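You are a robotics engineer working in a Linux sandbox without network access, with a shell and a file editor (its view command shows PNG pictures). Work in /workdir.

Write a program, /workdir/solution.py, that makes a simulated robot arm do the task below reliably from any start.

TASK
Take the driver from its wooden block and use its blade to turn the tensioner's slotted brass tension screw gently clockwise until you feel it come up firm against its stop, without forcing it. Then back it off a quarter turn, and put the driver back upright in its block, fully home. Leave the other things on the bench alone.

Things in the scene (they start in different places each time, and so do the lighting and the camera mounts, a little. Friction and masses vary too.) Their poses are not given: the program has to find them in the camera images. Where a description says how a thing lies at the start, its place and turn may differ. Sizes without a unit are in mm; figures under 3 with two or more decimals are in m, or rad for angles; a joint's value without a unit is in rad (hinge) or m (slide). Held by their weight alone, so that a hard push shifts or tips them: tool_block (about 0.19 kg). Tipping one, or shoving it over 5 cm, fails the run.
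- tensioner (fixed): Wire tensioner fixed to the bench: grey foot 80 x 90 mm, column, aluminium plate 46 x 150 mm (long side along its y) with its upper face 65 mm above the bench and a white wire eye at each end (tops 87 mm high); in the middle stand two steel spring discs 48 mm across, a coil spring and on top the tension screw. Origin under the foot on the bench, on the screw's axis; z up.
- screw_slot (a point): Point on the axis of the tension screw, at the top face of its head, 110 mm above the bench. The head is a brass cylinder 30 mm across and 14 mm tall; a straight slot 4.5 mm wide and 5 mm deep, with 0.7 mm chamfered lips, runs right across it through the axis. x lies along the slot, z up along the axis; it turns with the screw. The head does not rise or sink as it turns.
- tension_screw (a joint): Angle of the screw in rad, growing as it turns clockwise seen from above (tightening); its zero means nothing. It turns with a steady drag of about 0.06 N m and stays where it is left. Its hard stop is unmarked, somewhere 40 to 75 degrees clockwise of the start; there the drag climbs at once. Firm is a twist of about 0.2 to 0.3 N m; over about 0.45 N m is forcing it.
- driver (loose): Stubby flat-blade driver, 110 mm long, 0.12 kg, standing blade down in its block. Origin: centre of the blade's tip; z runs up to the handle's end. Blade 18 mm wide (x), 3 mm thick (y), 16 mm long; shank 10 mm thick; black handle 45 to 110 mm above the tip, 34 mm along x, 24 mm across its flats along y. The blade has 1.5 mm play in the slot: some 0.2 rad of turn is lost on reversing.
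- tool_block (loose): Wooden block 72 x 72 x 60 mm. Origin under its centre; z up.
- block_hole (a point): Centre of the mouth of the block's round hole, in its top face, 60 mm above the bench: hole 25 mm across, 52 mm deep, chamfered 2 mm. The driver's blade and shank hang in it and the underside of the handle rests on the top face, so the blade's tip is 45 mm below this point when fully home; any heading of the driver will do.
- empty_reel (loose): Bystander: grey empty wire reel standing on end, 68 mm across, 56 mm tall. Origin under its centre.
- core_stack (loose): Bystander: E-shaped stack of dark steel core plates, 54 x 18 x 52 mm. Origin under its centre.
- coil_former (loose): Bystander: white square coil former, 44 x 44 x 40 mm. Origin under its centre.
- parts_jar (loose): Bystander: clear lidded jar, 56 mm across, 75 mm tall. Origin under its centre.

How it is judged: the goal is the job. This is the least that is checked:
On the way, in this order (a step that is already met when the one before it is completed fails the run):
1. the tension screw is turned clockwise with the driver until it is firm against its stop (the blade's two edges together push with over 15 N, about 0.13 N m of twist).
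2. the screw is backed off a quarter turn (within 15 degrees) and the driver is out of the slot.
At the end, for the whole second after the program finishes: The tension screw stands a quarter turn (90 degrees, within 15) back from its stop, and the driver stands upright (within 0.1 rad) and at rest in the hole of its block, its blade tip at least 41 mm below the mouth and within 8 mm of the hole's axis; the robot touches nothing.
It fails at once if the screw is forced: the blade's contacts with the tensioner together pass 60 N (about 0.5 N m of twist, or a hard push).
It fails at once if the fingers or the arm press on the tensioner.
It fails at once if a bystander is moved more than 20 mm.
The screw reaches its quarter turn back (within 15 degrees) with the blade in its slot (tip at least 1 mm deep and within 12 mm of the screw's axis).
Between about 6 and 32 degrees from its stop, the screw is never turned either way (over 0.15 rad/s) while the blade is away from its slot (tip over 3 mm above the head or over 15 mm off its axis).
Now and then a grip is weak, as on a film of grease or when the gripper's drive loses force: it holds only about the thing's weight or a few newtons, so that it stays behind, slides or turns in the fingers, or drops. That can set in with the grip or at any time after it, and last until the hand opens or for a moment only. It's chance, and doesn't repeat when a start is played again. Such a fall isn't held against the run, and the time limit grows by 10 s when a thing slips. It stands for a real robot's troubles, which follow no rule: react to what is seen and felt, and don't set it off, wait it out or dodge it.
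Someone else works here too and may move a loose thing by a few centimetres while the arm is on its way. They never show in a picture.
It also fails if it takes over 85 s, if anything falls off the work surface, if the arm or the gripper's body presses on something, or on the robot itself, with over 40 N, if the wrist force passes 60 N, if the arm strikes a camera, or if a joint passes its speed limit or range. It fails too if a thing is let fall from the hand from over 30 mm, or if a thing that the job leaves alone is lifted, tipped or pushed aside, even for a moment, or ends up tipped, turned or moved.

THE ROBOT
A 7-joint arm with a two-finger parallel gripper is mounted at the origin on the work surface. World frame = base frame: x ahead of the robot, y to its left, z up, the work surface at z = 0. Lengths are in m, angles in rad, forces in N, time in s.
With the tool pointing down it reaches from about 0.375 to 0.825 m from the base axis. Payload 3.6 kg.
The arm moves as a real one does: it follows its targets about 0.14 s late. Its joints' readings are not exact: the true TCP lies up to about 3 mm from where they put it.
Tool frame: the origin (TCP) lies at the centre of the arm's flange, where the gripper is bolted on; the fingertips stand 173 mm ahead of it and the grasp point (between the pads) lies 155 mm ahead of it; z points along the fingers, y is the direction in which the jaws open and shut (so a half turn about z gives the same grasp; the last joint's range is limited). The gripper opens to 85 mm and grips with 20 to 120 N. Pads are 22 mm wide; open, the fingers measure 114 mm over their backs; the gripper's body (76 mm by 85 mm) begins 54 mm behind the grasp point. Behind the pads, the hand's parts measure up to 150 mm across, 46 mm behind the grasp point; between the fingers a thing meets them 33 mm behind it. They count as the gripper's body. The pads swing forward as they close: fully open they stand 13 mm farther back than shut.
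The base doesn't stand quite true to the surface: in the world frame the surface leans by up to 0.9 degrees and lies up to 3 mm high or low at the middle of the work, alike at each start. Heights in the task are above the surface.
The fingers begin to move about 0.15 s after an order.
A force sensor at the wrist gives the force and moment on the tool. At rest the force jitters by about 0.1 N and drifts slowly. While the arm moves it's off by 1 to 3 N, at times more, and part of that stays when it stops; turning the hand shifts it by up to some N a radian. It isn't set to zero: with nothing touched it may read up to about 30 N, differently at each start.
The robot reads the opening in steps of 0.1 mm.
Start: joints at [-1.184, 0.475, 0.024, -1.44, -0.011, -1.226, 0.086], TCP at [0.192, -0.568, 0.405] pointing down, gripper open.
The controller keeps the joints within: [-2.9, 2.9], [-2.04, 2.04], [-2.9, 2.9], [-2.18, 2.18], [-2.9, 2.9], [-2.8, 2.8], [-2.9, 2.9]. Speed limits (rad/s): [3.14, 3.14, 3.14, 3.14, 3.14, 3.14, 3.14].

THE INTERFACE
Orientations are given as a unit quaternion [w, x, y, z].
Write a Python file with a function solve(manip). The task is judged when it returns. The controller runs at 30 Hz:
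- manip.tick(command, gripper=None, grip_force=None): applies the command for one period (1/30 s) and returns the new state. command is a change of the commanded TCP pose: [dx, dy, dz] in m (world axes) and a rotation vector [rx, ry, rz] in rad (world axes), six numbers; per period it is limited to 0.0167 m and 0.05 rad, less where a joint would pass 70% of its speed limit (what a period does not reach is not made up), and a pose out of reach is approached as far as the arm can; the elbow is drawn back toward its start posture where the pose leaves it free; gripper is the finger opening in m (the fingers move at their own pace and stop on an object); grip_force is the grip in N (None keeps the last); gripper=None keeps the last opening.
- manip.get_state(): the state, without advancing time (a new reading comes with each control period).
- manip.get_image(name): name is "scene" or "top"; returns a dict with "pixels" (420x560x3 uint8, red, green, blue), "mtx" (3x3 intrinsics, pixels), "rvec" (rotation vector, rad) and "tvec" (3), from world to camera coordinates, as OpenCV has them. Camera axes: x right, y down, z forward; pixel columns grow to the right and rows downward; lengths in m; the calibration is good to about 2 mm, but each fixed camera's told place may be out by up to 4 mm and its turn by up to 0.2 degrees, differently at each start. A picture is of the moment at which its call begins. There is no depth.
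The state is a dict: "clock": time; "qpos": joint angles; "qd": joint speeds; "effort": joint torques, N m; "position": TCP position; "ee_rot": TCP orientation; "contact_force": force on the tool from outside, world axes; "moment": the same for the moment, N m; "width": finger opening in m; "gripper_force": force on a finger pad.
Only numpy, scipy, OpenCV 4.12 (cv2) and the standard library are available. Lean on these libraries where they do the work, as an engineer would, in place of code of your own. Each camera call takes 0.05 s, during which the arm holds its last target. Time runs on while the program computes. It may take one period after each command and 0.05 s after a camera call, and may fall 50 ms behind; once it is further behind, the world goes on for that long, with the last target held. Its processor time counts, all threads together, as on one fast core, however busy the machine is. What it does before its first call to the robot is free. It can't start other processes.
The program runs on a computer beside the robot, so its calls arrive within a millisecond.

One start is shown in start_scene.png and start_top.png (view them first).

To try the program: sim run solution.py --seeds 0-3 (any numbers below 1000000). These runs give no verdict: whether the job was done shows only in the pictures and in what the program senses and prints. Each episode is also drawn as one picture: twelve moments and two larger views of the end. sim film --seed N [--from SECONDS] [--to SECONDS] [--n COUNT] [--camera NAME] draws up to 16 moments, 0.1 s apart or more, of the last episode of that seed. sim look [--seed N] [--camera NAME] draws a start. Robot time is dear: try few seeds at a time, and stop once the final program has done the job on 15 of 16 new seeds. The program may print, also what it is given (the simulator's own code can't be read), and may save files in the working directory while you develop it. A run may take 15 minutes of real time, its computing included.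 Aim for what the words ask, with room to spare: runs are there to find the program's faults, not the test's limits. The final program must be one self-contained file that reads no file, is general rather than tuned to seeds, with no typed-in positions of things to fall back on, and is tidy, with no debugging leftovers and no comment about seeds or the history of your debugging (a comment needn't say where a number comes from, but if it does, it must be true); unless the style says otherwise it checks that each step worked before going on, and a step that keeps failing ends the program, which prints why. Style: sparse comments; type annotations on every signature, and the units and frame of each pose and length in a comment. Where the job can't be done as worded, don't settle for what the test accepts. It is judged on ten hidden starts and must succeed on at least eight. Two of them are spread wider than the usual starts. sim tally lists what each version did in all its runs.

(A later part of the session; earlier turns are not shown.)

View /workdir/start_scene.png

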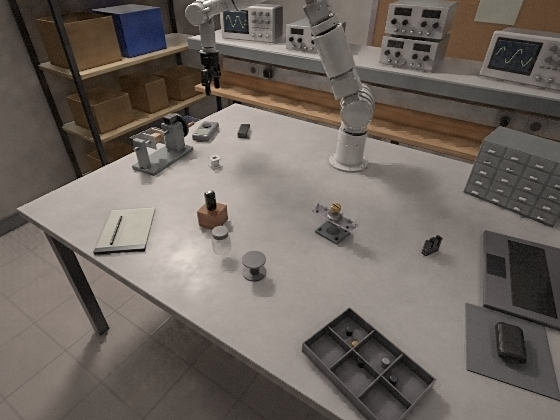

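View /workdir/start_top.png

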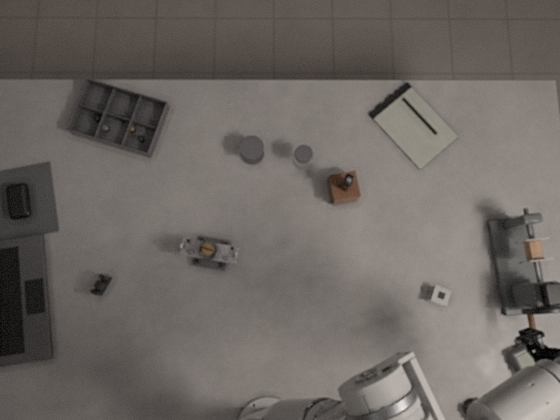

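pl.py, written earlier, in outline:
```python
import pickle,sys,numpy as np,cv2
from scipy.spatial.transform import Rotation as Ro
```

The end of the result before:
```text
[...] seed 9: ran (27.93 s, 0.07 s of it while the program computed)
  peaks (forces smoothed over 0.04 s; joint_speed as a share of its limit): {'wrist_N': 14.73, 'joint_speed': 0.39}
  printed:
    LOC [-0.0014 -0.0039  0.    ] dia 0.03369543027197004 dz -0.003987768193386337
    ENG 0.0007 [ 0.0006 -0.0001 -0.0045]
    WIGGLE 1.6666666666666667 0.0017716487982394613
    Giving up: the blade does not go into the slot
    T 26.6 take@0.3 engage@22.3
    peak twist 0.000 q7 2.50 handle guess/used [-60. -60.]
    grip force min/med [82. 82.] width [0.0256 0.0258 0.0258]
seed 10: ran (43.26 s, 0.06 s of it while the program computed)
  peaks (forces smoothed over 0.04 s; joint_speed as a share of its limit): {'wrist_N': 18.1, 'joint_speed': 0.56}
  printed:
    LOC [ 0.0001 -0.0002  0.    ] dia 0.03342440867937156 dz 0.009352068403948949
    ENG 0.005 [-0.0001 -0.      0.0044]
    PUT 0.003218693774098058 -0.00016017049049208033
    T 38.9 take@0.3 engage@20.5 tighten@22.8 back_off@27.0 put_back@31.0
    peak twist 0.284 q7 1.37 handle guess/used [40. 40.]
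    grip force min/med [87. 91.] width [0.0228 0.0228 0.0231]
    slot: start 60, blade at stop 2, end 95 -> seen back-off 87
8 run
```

```bash
cd /workdir; python3 - <<'E'
import pickle,numpy as np
from pl import *
for s,t0,t1 in((3,6.0,7.3),(6,6.2,7.4),(9,6.2,7.6),(4,6.2,7.6)):
    log,_=pickle.load(open(f'data/r{s}.pkl','rb')); print(s); f0=log[150]['contact_force']; m0=log[150]['moment']
    for l in log:
        if t0<l['clock']<t1+.4 and l['width']<.045: print(round(l['clock'],2),round(l['width']*1e3,1),round(l['gripper_force'],1),round(l['position'][2]*1e3,1),(l['contact_force']-f0).round(1),(l['moment']-m0).round(3))
plot(pickle.load(open('data/r6.pkl','rb'))[0],5,15,'pl.png')
plot(pickle.load(open('data/r5.pkl','rb'))[0],5,18,'pl1.png')
E
```

View /workdir/pl.png

View /workdir/pl1.png

```text
3
6.33 44.4 0.0 256.7 [ 0.   0.1 -0.2] [ 0.    -0.008  0.   ]
6.36 39.4 0.0 256.8 [ 0.1  0.1 -0.4] [ 0.002 -0.002  0.003]
6.39 34.3 0.2 256.8 [ 0.1 -0.4  0.1] [-0.088 -0.011 -0.001]
6.42 29.3 0.5 256.9 [-0.1  0.7  0.3] [ 0.142  0.041 -0.001]
6.46 24.3 4.6 256.8 [-0.1  0.3  1. ] [ 0.075  0.019 -0.005]
6.49 23.1 87.7 257.0 [ 0.3 -0.   0.8] [0.016 0.01  0.003]
6.53 23.1 88.4 257.0 [-0.3  0.3  2.1] [0.091 0.007 0.005]
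6.56 23.1 88.1 257.0 [0.5 0.1 1.2] [ 0.05  -0.109 -0.003]
6.59 23.1 88.2 257.1 [ 0.3  0.1 -0.2] [ 0.024 -0.039 -0.002]
6.62 23.1 88.2 257.1 [-0.1  0.2 -1. ] [ 0.005 -0.011 -0.003]
6.66 23.5 48.1 257.1 [-0.3  0.5 -1. ] [ 0.011  0.011 -0.004]
6.69 23.9 15.3 257.1 [-0.2  0.3 -1. ] [ 0.009 -0.006 -0.007]
6.72 23.9 6.8 257.0 [0.2 0.4 0.4] [ 0.055 -0.026 -0.   ]
6.76 23.9 5.5 256.8 [0.3 0.7 0.5] [ 0.08  -0.032 -0.002]
6.79 23.9 5.2 256.4 [0.  0.4 0.3] [ 0.053 -0.007 -0.001]
6.83 23.9 5.1 255.9 [-0.4  0.1  0. ] [0.041 0.003 0.001]
6.86 23.9 5.0 255.5 [-0.3  0.4  0. ] [ 0.031  0.001 -0.006]
6.89 23.9 5.0 254.9 [-0.1 -0.2 -0.1] [0.008 0.016 0.   ]
6.92 23.9 5.0 254.4 [-0.1  0.   0.1] [0.008 0.007 0.007]
6.96 23.9 5.0 254.0 [-0.2  0.2  0.2] [ 0.009 -0.002  0.008]
6.99 23.9 5.0 253.7 [ 0.1 -0.2 -0. ] [ 0.022 -0.007 -0.001]
7.03 23.9 5.0 253.5 [-0.3 -0.1 -0. ] [ 0.032 -0.015 -0.002]
7.06 23.9 5.0 253.3 [0.1 0.  0.3] [ 0.044 -0.026  0.004]
7.09 23.9 5.0 253.2 [-0.  -0.1  0.2] [ 0.039 -0.01  -0.001]
7.12 23.9 5.0 253.2 [-0.4 -0.  -0.1] [0.026 0.016 0.   ]
7.16 23.9 5.0 253.1 [-0.3 -0.2  0.3] [ 0.022  0.025 -0.003]
7.19 23.9 5.0 253.1 [-0.5 -0.1 -0.3] [ 0.011  0.02  -0.001]
7.22 23.9 4.9 253.2 [-0.1 -0.  -0.8] [-0.006  0.013  0.   ]
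7.26 23.9 4.9 253.5 [-0.2 -0.3 -0.9] [-0.006  0.016 -0.001]
7.29 23.9 4.9 253.8 [-0.5 -0.3 -1. ] [ 0.033 -0.014 -0.01 ]
7.33 23.9 4.9 254.6 [ 0.1 -0.2 -1.7] [ 0.054 -0.023 -0.01 ]
7.36 23.9 4.9 256.6 [-0.4  0.1 -2.1] [ 0.043  0.004 -0.007]
7.39 23.9 4.9 259.8 [-0.5 -0.  -2. ] [ 0.045  0.005 -0.003]
7.42 23.9 4.6 264.1 [-0.1  0.7 -1.7] [ 0.034 -0.004 -0.004]
7.46 23.9 3.8 269.2 [-0.4  0.1 -1.1] [ 0.006 -0.005 -0.007]
7.49 23.9 3.1 274.9 [ 0.5 -0.2 -0.7] [-0.001  0.003 -0.005]
7.53 23.9 2.5 281.2 [ 0.8 -0.3 -1.6] [-0.011  0.001 -0.001]
7.56 23.9 3.2 288.0 [ 0.5 -0.7 -1.3] [-0.019  0.001  0.004]
7.59 23.8 4.3 295.3 [-0.3 -0.1 -1.1] [-0.023  0.003 -0.002]
7.62 21.2 0.0 303.0 [ 0.3  0.3 -1. ] [0.004 0.009 0.001]
7.66 15.9 0.0 311.0 [-0.9 -0.7 -0.7] [ 0.002  0.001 -0.003]
7.69 10.5 0.0 319.2 [-0.7 -0.6 -0.9] [0.01  0.004 0.002]
6
6.23 29.6 22.0 257.4 [-0.7  5.2  9.1] [0.71  0.087 0.029]
6.27 27.3 79.8 257.7 [-0.7  1.   6.1] [0.14  0.2   0.009]
6.3 27.3 79.8 257.7 [-0.1  1.2  4.4] [0.193 0.05  0.01 ]
6.33 27.3 79.8 257.7 [0.1 1.  5. ] [0.153 0.042 0.008]
6.37 27.3 79.8 257.7 [0.3 0.9 5.3] [0.173 0.028 0.002]
6.4 27.3 79.9 257.7 [-0.1  1.1  5.5] [0.183 0.046 0.006]
6.43 27.3 79.9 257.7 [0.  1.1 5.8] [0.188 0.062 0.004]
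6.47 27.3 79.9 257.7 [0.1 1.1 5.7] [0.187 0.076 0.008]
6.5 27.3 79.9 257.7 [-0.2  1.2  5.6] [0.199 0.089 0.005]
6.53 28.8 0.0 257.6 [ 0.6  2.8 -0.2] [ 0.211 -0.078  0.015]
6.57 33.2 0.0 257.1 [ 0.1 -0.  -0.4] [ 0.012 -0.017  0.013]
6.6 38.1 0.0 256.9 [ 0.1 -0.1 -0.1] [-0.006 -0.007  0.016]
6.63 43.1 0.0 256.8 [-0.1 -0.1 -0.4] [0.011 0.013 0.008]
9
6.23 34.3 0.2 256.8 [-0.4 -0.5  0.2] [-0.019  0.09  -0.003]
6.27 29.3 0.1 256.9 [ 0.2 -0.2 -0.2] [-0.002  0.034 -0.   ]
6.3 25.8 82.9 257.3 [-1.1 -0.2  1.2] [ 0.019  0.284 -0.003]
6.33 25.8 82.8 257.3 [-2.3  0.3  6.3] [ 0.085  0.439 -0.004]
6.37 25.8 82.4 257.3 [-1.2  0.2  2.3] [ 0.079  0.234 -0.003]
6.4 25.8 82.4 257.3 [-1.3  0.1  1.7] [ 0.049  0.237 -0.002]
6.43 25.8 82.4 257.3 [-1.1 -0.   1.5] [0.038 0.234 0.   ]
6.47 25.8 82.4 257.3 [-1.1 -0.2  0.4] [ 0.028  0.213 -0.007]
6.5 25.8 82.4 257.3 [-0.6  0.1  1.1] [ 0.022  0.204 -0.007]
6.53 25.8 82.5 257.3 [-1.9  0.5  5.7] [ 0.085  0.398 -0.005]
6.57 25.8 82.9 257.2 [-3.   0.5  9.1] [ 0.065  0.55  -0.009]
6.6 25.8 83.2 257.2 [-3.7  0.3 12.6] [ 0.098  0.69  -0.005]
6.63 25.8 83.5 257.1 [-4.5  0.9 16.6] [ 0.125  0.851 -0.012]
6.67 25.8 83.4 257.2 [-3.8  0.3 12.7] [ 0.065  0.709 -0.019]
6.7 25.8 82.9 257.2 [-2.4 -0.4  8. ] [-0.012  0.534 -0.012]
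6.73 25.8 82.5 257.3 [-1.  -0.6  2.6] [-0.023  0.241 -0.017]
6.77 25.8 82.3 257.3 [ 0.2 -0.2 -1.4] [ 0.011 -0.002 -0.002]
6.8 25.8 82.3 257.6 [-0.2 -0.1 -1.6] [ 0.006  0.004 -0.005]
6.83 25.8 82.3 258.2 [-0.1 -0.  -2.1] [ 0.006  0.005 -0.002]
6.87 25.8 82.3 259.6 [-0.2 -0.3 -2.1] [-0.     0.021 -0.   ]
6.9 25.8 82.3 261.8 [ 0.2 -0.  -1.8] [-0.001  0.005 -0.003]
6.93 25.8 82.3 264.6 [ 0.3 -0.3 -1.4] [ 0.003  0.011 -0.002]
6.97 25.8 82.3 268.1 [-0.1  0.  -1.6] [-0.004  0.01   0.004]
7.0 25.8 82.3 272.1 [-1.  -0.1 -1.5] [-0.001  0.004  0.003]
7.03 25.8 82.3 276.5 [-0.1 -0.4 -2.1] [ 0.001  0.005 -0.001]
7.07 25.8 82.3 281.4 [ 0.4  0.5 -1.9] [0.005 0.006 0.001]
7.1 25.8 82.3 286.5 [ 0.1 -0.6 -2.3] [0.001 0.006 0.007]
7.13 25.8 82.3 291.9 [ 0.2 -0.  -2.2] [-0.004  0.003  0.004]
7.17 25.8 82.3 297.6 [ 0.1 -0.5 -1.8] [ 0.001  0.005 -0.01 ]
7.2 25.8 82.3 303.5 [ 0.6 -0.7 -2.1] [0.004 0.011 0.002]
7.23 25.8 82.3 309.6 [-0.1  0.1 -1.9] [-0.006  0.004  0.002]
7.27 25.8 82.3 315.9 [-0.  -0.4 -2.2] [-0.003  0.007 -0.006]
7.3 25.8 82.3 322.2 [-0.2 -0.7 -1.4] [0.002 0.001 0.001]
7.33 25.8 82.3 328.7 [ 0.3 -1.3 -1. ] [ 0.005  0.004 -0.001]
7.37 25.8 82.3 335.1 [-0.1 -1.9 -1.8] [-0.002  0.006  0.005]
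7.4 25.8 82.3 341.5 [ 0.  -0.6 -0.8] [-0.002  0.003  0.002]
7.43 25.8 82.3 347.7 [-0.1 -0.5 -1. ] [ 0.     0.008 -0.001]
7.47 25.8 82.3 353.8 [-0.4 -0.2 -1.1] [-0.    -0.002 -0.001]
7.5 25.8 82.3 359.7 [-0.5 -0.8 -1.6] [ 0.005  0.01  -0.009]
7.53 25.8 82.3 365.3 [-0.4 -0.6 -1.5] [-0.002  0.008  0.003]
7.57 25.8 82.3 370.6 [-0.6  0.2 -1. ] [0.001 0.007 0.008]
7.6 25.8 82.3 375.5 [-0.7  0.1 -1.1] [ 0.003  0.007 -0.   ]
7.63 25.8 82.3 380.1 [-0.6  0.3 -1. ] [-0.002  0.011  0.   ]
7.67 25.8 82.3 384.2 [-0.4 -0.4 -0.5] [-0.001  0.002 -0.001]
7.7 25.8 82.3 387.8 [-0.3 -0.1 -0.8] [ 0.008  0.015 -0.   ]
7.73 25.8 82.3 391.0 [ 0.1 -0.3 -0.4] [ 0.007  0.008 -0.006]
7.77 25.8 82.3 393.6 [-0.1  0.3 -0.7] [ 0.008  0.006 -0.001]
7.8 25.8 82.3 395.7 [-0.   0.1 -1.3] [ 0.001  0.008 -0.004]
7.83 25.8 82.3 397.2 [ 0.4  0.3 -1.5] [ 0.001  0.011 -0.005]
7.87 25.8 82.3 398.2 [-0.2 -0.1 -1.6] [0.006 0.016 0.001]
7.9 25.8 82.3 398.8 [-0.2  0.3 -1.4] [ 0.008  0.021 -0.003]
7.93 25.8 82.3 399.3 [ 0.1  0.  -1.8] [ 0.014  0.015 -0.002]
7.97 25.8 82.3 400.1 [-0.2 -0.2 -1.5] [0.007 0.043 0.003]
4
6.22 23.9 84.7 257.6 [-0.4  0.7  7.2] [ 0.168 -0.     0.033]
6.26 23.9 84.0 257.6 [-0.2 -0.1  3.2] [ 0.023 -0.043  0.01 ]
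6.29 23.9 83.4 257.7 [-0.3 -0.3  0.2] [-0.026 -0.033  0.004]
6.33 23.9 83.2 257.8 [ 0.1 -0.4 -1.8] [-0.026 -0.05  -0.001]
6.36 23.9 83.2 258.4 [-0.9 -0.3 -2.7] [0.003 0.01  0.007]
6.39 23.9 83.1 260.1 [-0.1 -0.4 -2.4] [0.008 0.005 0.002]
6.42 23.9 83.1 262.9 [-0.5 -0.1 -3.2] [0.002 0.009 0.003]
6.46 23.9 83.1 266.5 [-1.  -0.5 -2.7] [-0.016 -0.028  0.002]
6.49 23.9 83.1 270.7 [-0.1  0.  -2. ] [-0.002 -0.009  0.002]
6.53 23.9 83.1 275.4 [ 0.4 -0.1 -2. ] [ 0.004 -0.011 -0.003]
6.56 23.9 83.1 280.6 [ 0.3  0.3 -1.7] [ 0.01  -0.008  0.   ]
6.59 23.9 83.1 286.0 [-0.9 -0.1 -2.1] [-0.008 -0.003  0.008]
6.62 23.9 83.1 291.8 [-0.1  0.1 -1.7] [-0.004 -0.009 -0.003]
6.66 23.9 83.1 297.7 [-0.6 -0.5 -1.4] [ 0.006 -0.007  0.004]
6.69 23.9 83.1 303.7 [-0.2 -0.5 -1.9] [-0.002 -0.006 -0.006]
6.72 23.9 83.1 309.9 [-0.9  0.8 -1.7] [-0.004  0.001 -0.002]
6.76 23.9 83.1 316.2 [-0.7  0.4 -2.3] [-0.011 -0.004  0.003]
6.79 23.9 83.1 322.6 [-0.9  0.1 -2.6] [-0.002  0.005 -0.003]
6.83 23.9 83.1 329.1 [-0.3  0.3 -1.4] [ 0.011 -0.001  0.002]
6.86 23.9 83.1 335.5 [-0.5  0.2 -1.5] [-0.001 -0.004  0.001]
6.89 23.9 83.1 341.9 [ 0.1  0.7 -0.9] [ 0.015 -0.014 -0.   ]
6.92 23.9 83.1 348.1 [ 0.6  0.8 -0.6] [ 0.004  0.004 -0.005]
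6.96 23.9 83.1 354.2 [ 0.5 -0.4 -0.6] [ 0.006 -0.006  0.001]
6.99 23.9 83.1 360.1 [ 1.1  0.  -0.8] [ 0.009 -0.005 -0.002]
7.03 23.9 83.1 365.7 [-0.1  0.1 -0.8] [ 0.003  0.005 -0.001]
7.06 23.9 83.1 371.0 [-0.3 -0.6 -0.6] [ 0.003 -0.008 -0.   ]
7.09 23.9 83.1 376.0 [-0.4 -0.5 -1.5] [-0.    -0.001 -0.001]
7.12 23.9 83.1 380.5 [ 0.1 -0.7 -1.8] [ 0.     0.004 -0.001]
7.16 23.9 83.1 384.6 [-0.3 -0.6 -1.2] [ 0.002 -0.005 -0.   ]
7.19 23.9 83.1 388.3 [-0.1 -0.6 -1.1] [-0.003 -0.002 -0.001]
7.22 23.9 83.1 391.4 [-0.5 -0.4 -1. ] [ 0.005 -0.001 -0.011]
7.26 23.9 83.1 394.0 [-0.3  0.1 -0.6] [0.006 0.001 0.001]
7.29 23.9 83.1 396.0 [ 0.4 -0.3 -0.6] [ 0.008 -0.009 -0.008]
7.33 23.9 83.1 397.5 [ 0.5 -0.  -0.6] [ 0.004 -0.007  0.001]
7.36 23.9 83.1 398.5 [-0.  -0.3 -1. ] [-0.015 -0.005  0.001]
7.39 23.9 83.1 399.0 [ 0.  -0.3 -1.3] [ 0.008 -0.004  0.001]
7.42 23.9 83.1 399.4 [-0.7 -0.2 -1.7] [-0.009  0.038 -0.   ]
7.46 23.9 83.1 399.9 [-0.2 -0.1 -1.5] [-0.017  0.008 -0.005]
7.49 23.9 83.1 400.7 [-0.3 -0.5 -1.3] [-0.015 -0.008 -0.004]
7.53 23.9 83.1 401.4 [ 0.2 -0.5 -0.8] [-0.    -0.016 -0.002]
7.56 23.9 83.1 401.7 [-0.4 -4.1 -1.2] [-0.322  0.003 -0.013]
7.59 23.9 83.1 401.8 [-1.6 -4.3  0.1] [-0.327  0.064 -0.014]
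7.62 23.9 83.2 401.5 [-0.3 -1.5 -0.7] [-0.162  0.03  -0.004]
7.66 23.9 83.2 401.2 [ 0.   0.1 -0.7] [-0.087  0.02  -0.007]
7.69 23.9 83.2 400.9 [ 0.5 -0.8 -0.2] [-0.1    0.001 -0.003]
7.72 23.9 83.2 400.7 [ 0.5 -1.1 -1.1] [-0.063 -0.012 -0.01 ]
7.76 23.9 83.2 400.7 [ 0.9 -1.4 -1.2] [-0.015 -0.018 -0.012]
7.79 23.9 83.1 400.8 [ 1.8 -1.1 -1.1] [-0.022 -0.035 -0.01 ]
7.83 23.9 83.2 400.8 [ 0.5 -1.1 -1.5] [-0.022 -0.019 -0.009]
7.86 23.9 83.2 400.9 [ 0.9  0.  -0.8] [-0.012 -0.02  -0.016]
7.89 23.9 83.2 400.9 [ 1.6  0.1 -1.4] [-0.026 -0.012 -0.018]
7.92 23.9 83.2 400.9 [ 0.6  0.9 -1.8] [-0.017 -0.014 -0.015]
7.96 23.9 83.2 401.0 [-0.3  1.3 -1.1] [-0.016 -0.025 -0.024]
7.99 23.9 83.2 401.0 [-0.1  1.2 -1.9] [-0.022 -0.024 -0.021]
```

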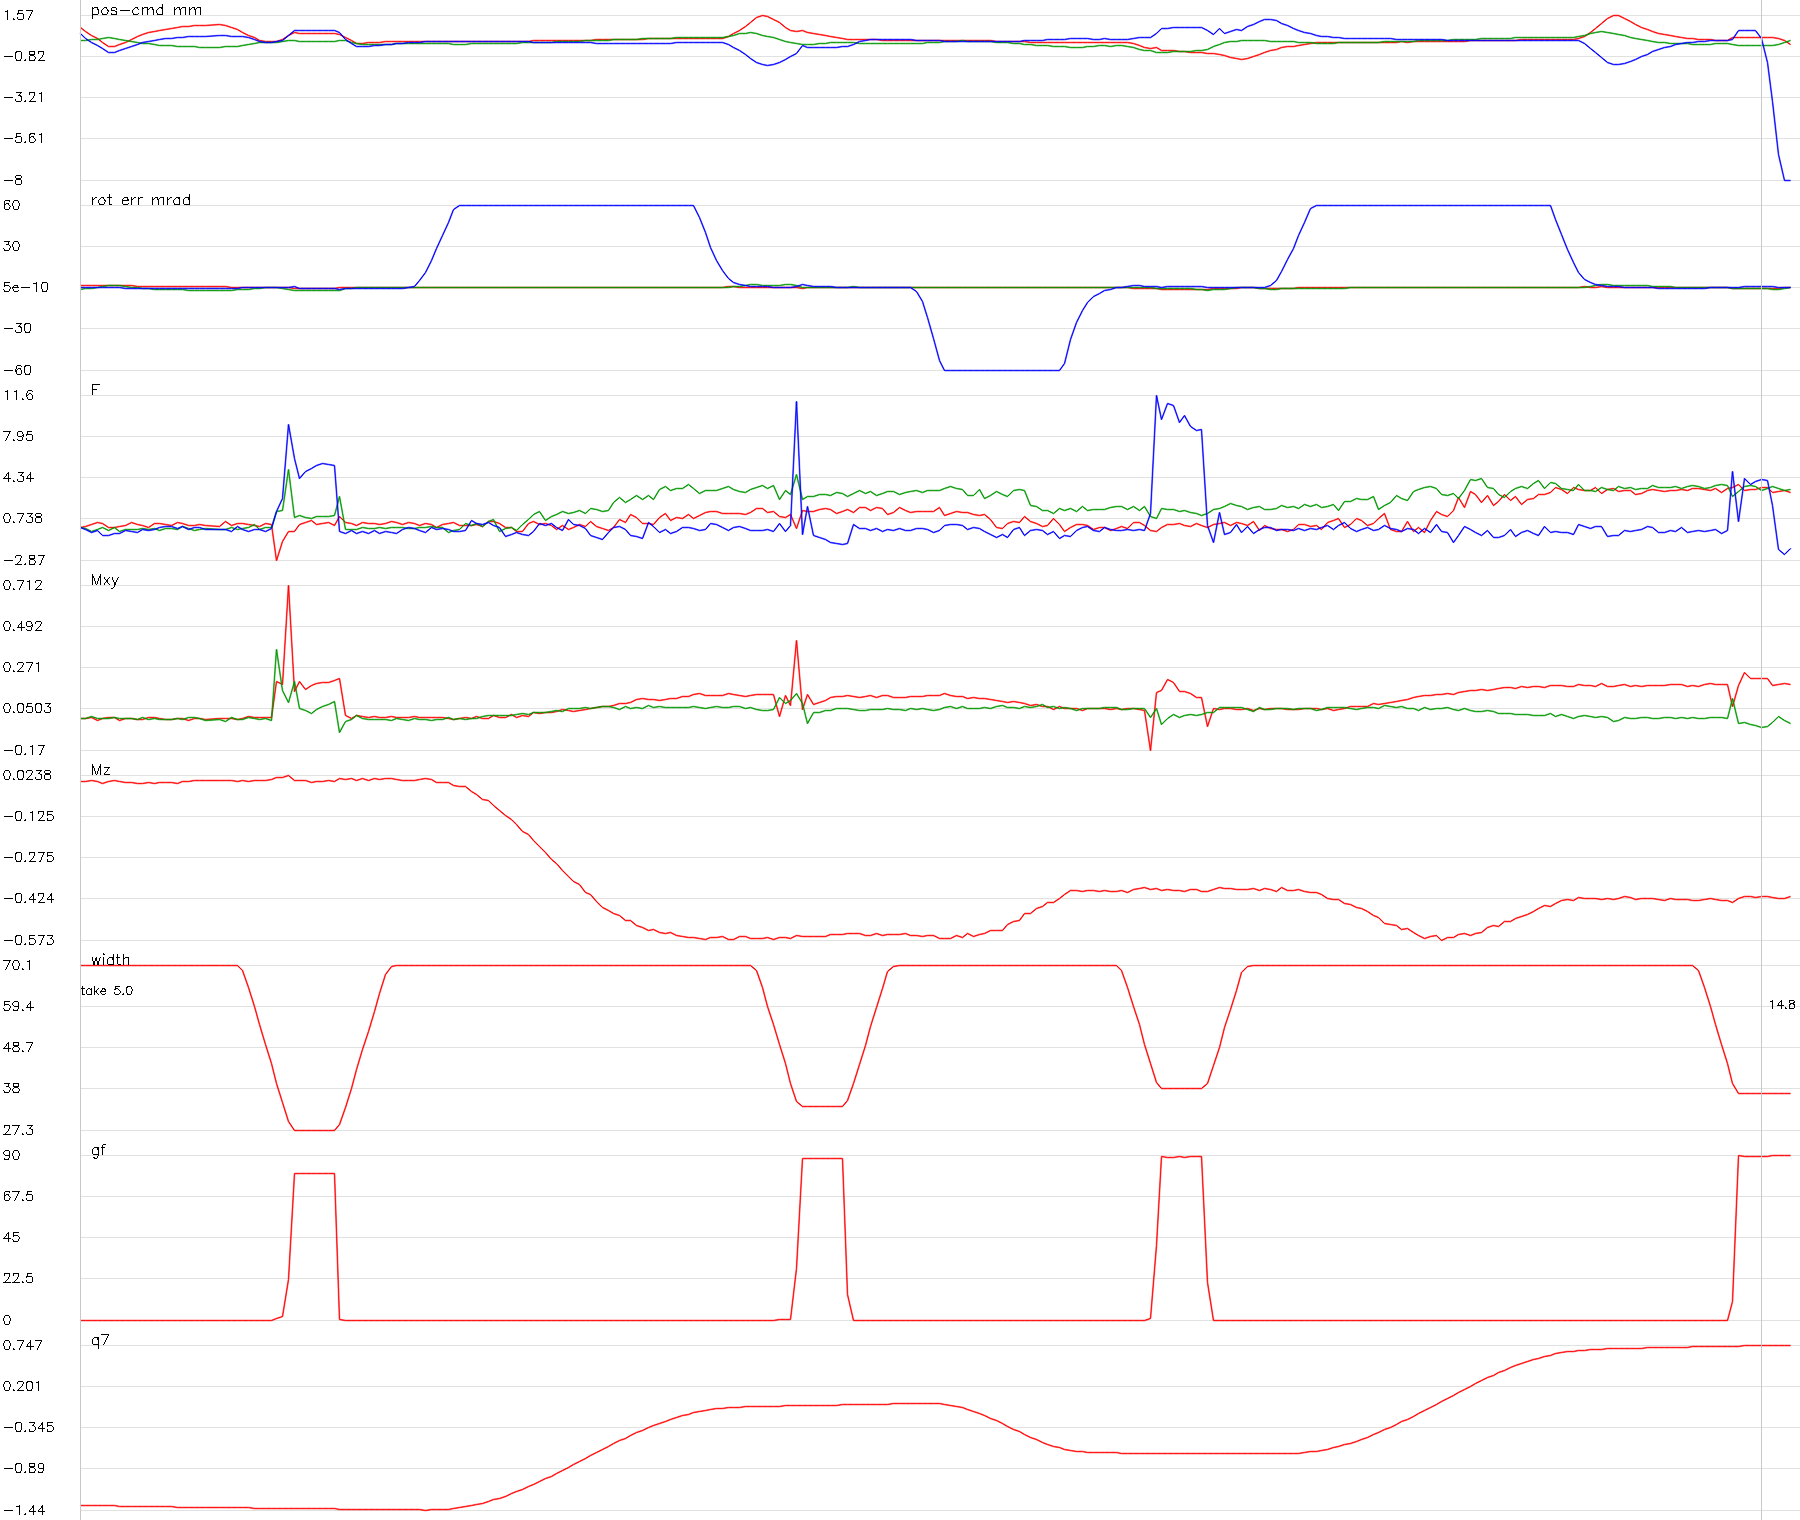

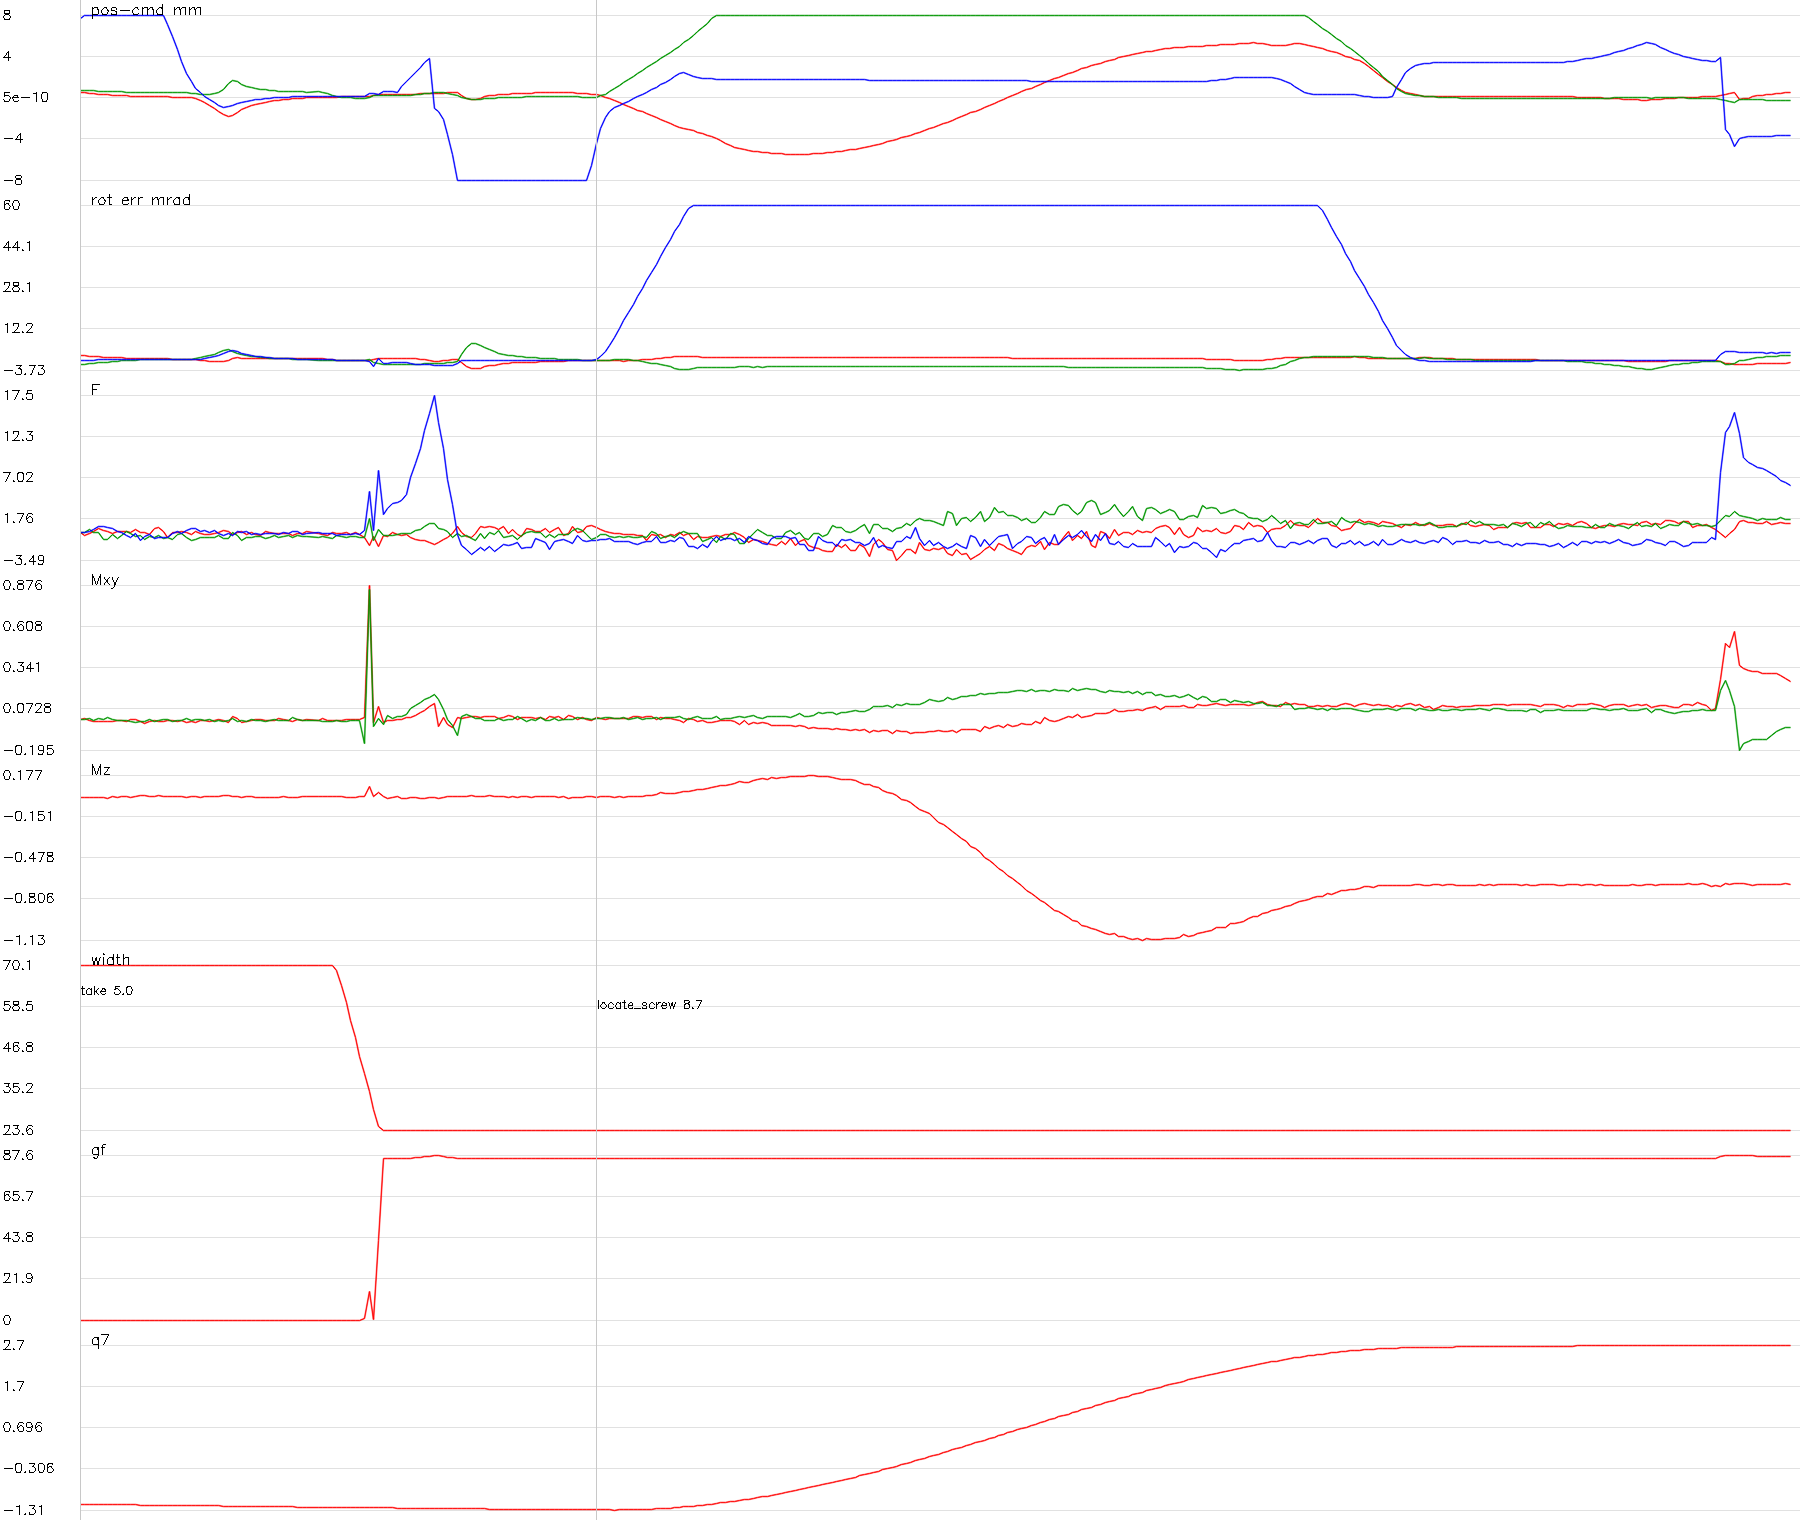

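```bash
cd /workdir; python3 - <<'E'
import pickle,numpy as np
from pl import *
log,_=pickle.load(open(f'data/r10.pkl','rb'))
p=None
for l in log:
    if l['width']<.03 and p is not None and (abs(l['gripper_force']-p['gripper_force'])>1.5 or l['width']!=p['width']): print(l['tag'],round(l['clock'],2),round(l['width']*1e3,1),round(l['gripper_force'],1),round(l['position'][2]*1e3,1),l['contact_force'].round(1))
    p=l
for s in (4,7,8,10):
    log,_=pickle.load(open(f'data/r{s}.pkl','rb'))
    L=[l for l in log if l['tag'] in('tighten','back_off')]
    print(s,' '.join('%d:%.0f'%(np.degrees(l['h']),l['tw'][2]*1e3) for l in L[::4]))
    print('  side max',max(np.linalg.norm(l['tw'][:2])/.242 for l in L))
E
```

```text
take 5.66 29.3 0.1 257.0 [ 4.9 19.1 12. ]
take 5.69 24.3 10.4 257.0 [ 5.7 18.7 14.4]
take 5.72 23.1 87.0 257.3 [ 5.6 18.7 11.4]
take 6.53 23.0 90.1 286.0 [ 5.4 19.2 10.6]
take 6.59 23.6 37.2 297.1 [ 5.  19.4 10.6]
take 6.62 23.9 14.4 303.1 [ 5.8 19.5 10.3]
take 6.66 23.9 10.4 309.2 [ 5.9 18.4  9.9]
take 6.72 22.8 91.0 321.8 [ 5.8 18.8 10.8]
put_back 37.08 22.8 93.6 260.3 [ 5.2 21.5 25. ]
put_back 37.48 24.3 0.6 260.0 [ 5.3 17.3 14.7]
put_back 37.51 28.8 0.0 259.4 [ 5.4 18.9 10.9]
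4 70:2 69:2 67:-2 65:2 63:5 61:27 59:65 58:64 56:65 54:61 52:60 50:62 48:66 46:62 44:60 42:60 40:62 38:60 37:63 35:60 33:62 31:68 29:61 27:67 25:61 23:64 21:67 19:58 17:59 16:65 14:67 12:63 10:57 8:59 6:62 4:65 2:67 0:64 -1:66 -3:62 -4:116 -6:246 -6:144 -2:-2 1:-13 6:-7 11:-58 15:-61 20:-61 24:-63 29:-62 33:-59 38:-69 43:-71 47:-67 52:-70 56:-70 61:-67 66:-66 70:-71 75:-70 79:-62 84:-75 88:-71 93:-65 94:-60 94:-42 91:-17 89:1 89:-4 89:-0 89:-1
  side max 2.8216413215165828
7 71:13 70:1 68:4 66:32 64:63 62:62 60:62 59:62 57:56 55:67 53:65 51:64 49:65 47:66 45:66 43:69 41:65 39:61 38:64 36:61 34:64 32:62 30:64 28:63 26:63 24:63 22:64 20:64 18:59 17:70 15:71 13:60 11:66 9:63 7:153 5:275 7:107 11:1 16:0 20:1 25:-61 29:-64 34:-64 38:-68 43:-68 48:-64 52:-68 57:-73 61:-67 66:-69 70:-70 75:-72 80:-74 84:-75 89:-77 93:-74 98:-76 103:-79 106:-69 107:-68 107:-28 104:-34 102:-20 102:-21 102:-0 102:0 102:-10
  side max 3.2277984911135853
8 105:-0 104:-2 102:5 100:36 98:55 96:62 94:60 93:63 91:57 89:65 87:59 85:61 83:65 81:68 79:60 77:68 75:63 73:64 72:62 70:61 68:69 66:66 64:62 62:63 60:60 58:68 56:68 54:69 52:67 51:60 49:67 47:64 45:66 43:63 41:70 39:169 38:254 40:57 45:8 49:6 54:-63 58:-65 63:-68 68:-69 72:-65 77:-64 81:-65 86:-72 90:-71 95:-73 100:-76 104:-76 109:-79 113:-74 118:-76 123:-75 127:-68 132:-67 136:-73 139:-75 140:-62 139:-7 136:-22 135:-12 134:-3 134:6 134:-1
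  side max 4.337191991818954
10 60:3 59:-2 57:30 55:68 53:61 51:68 49:70 48:66 46:71 44:66 42:73 40:66 38:68 36:70 34:64 32:66 30:72 28:70 27:70 25:79 23:66 21:76 19:65 17:67 15:65 13:73 11:71 9:75 7:70 6:74 4:88 2:216 1:187 5:32 9:4 13:-8 18:-57 23:-44 27:-56 32:-55 36:-63 41:-58 46:-63 50:-60 55:-61 59:-61 64:-63 69:-62 73:-79 78:-65 82:-70 87:-72 91:-71 96:-77 100:-72 103:-66 103:-54 101:-7 98:-4 98:-6 97:4 98:6
  side max 3.377549894504993
```

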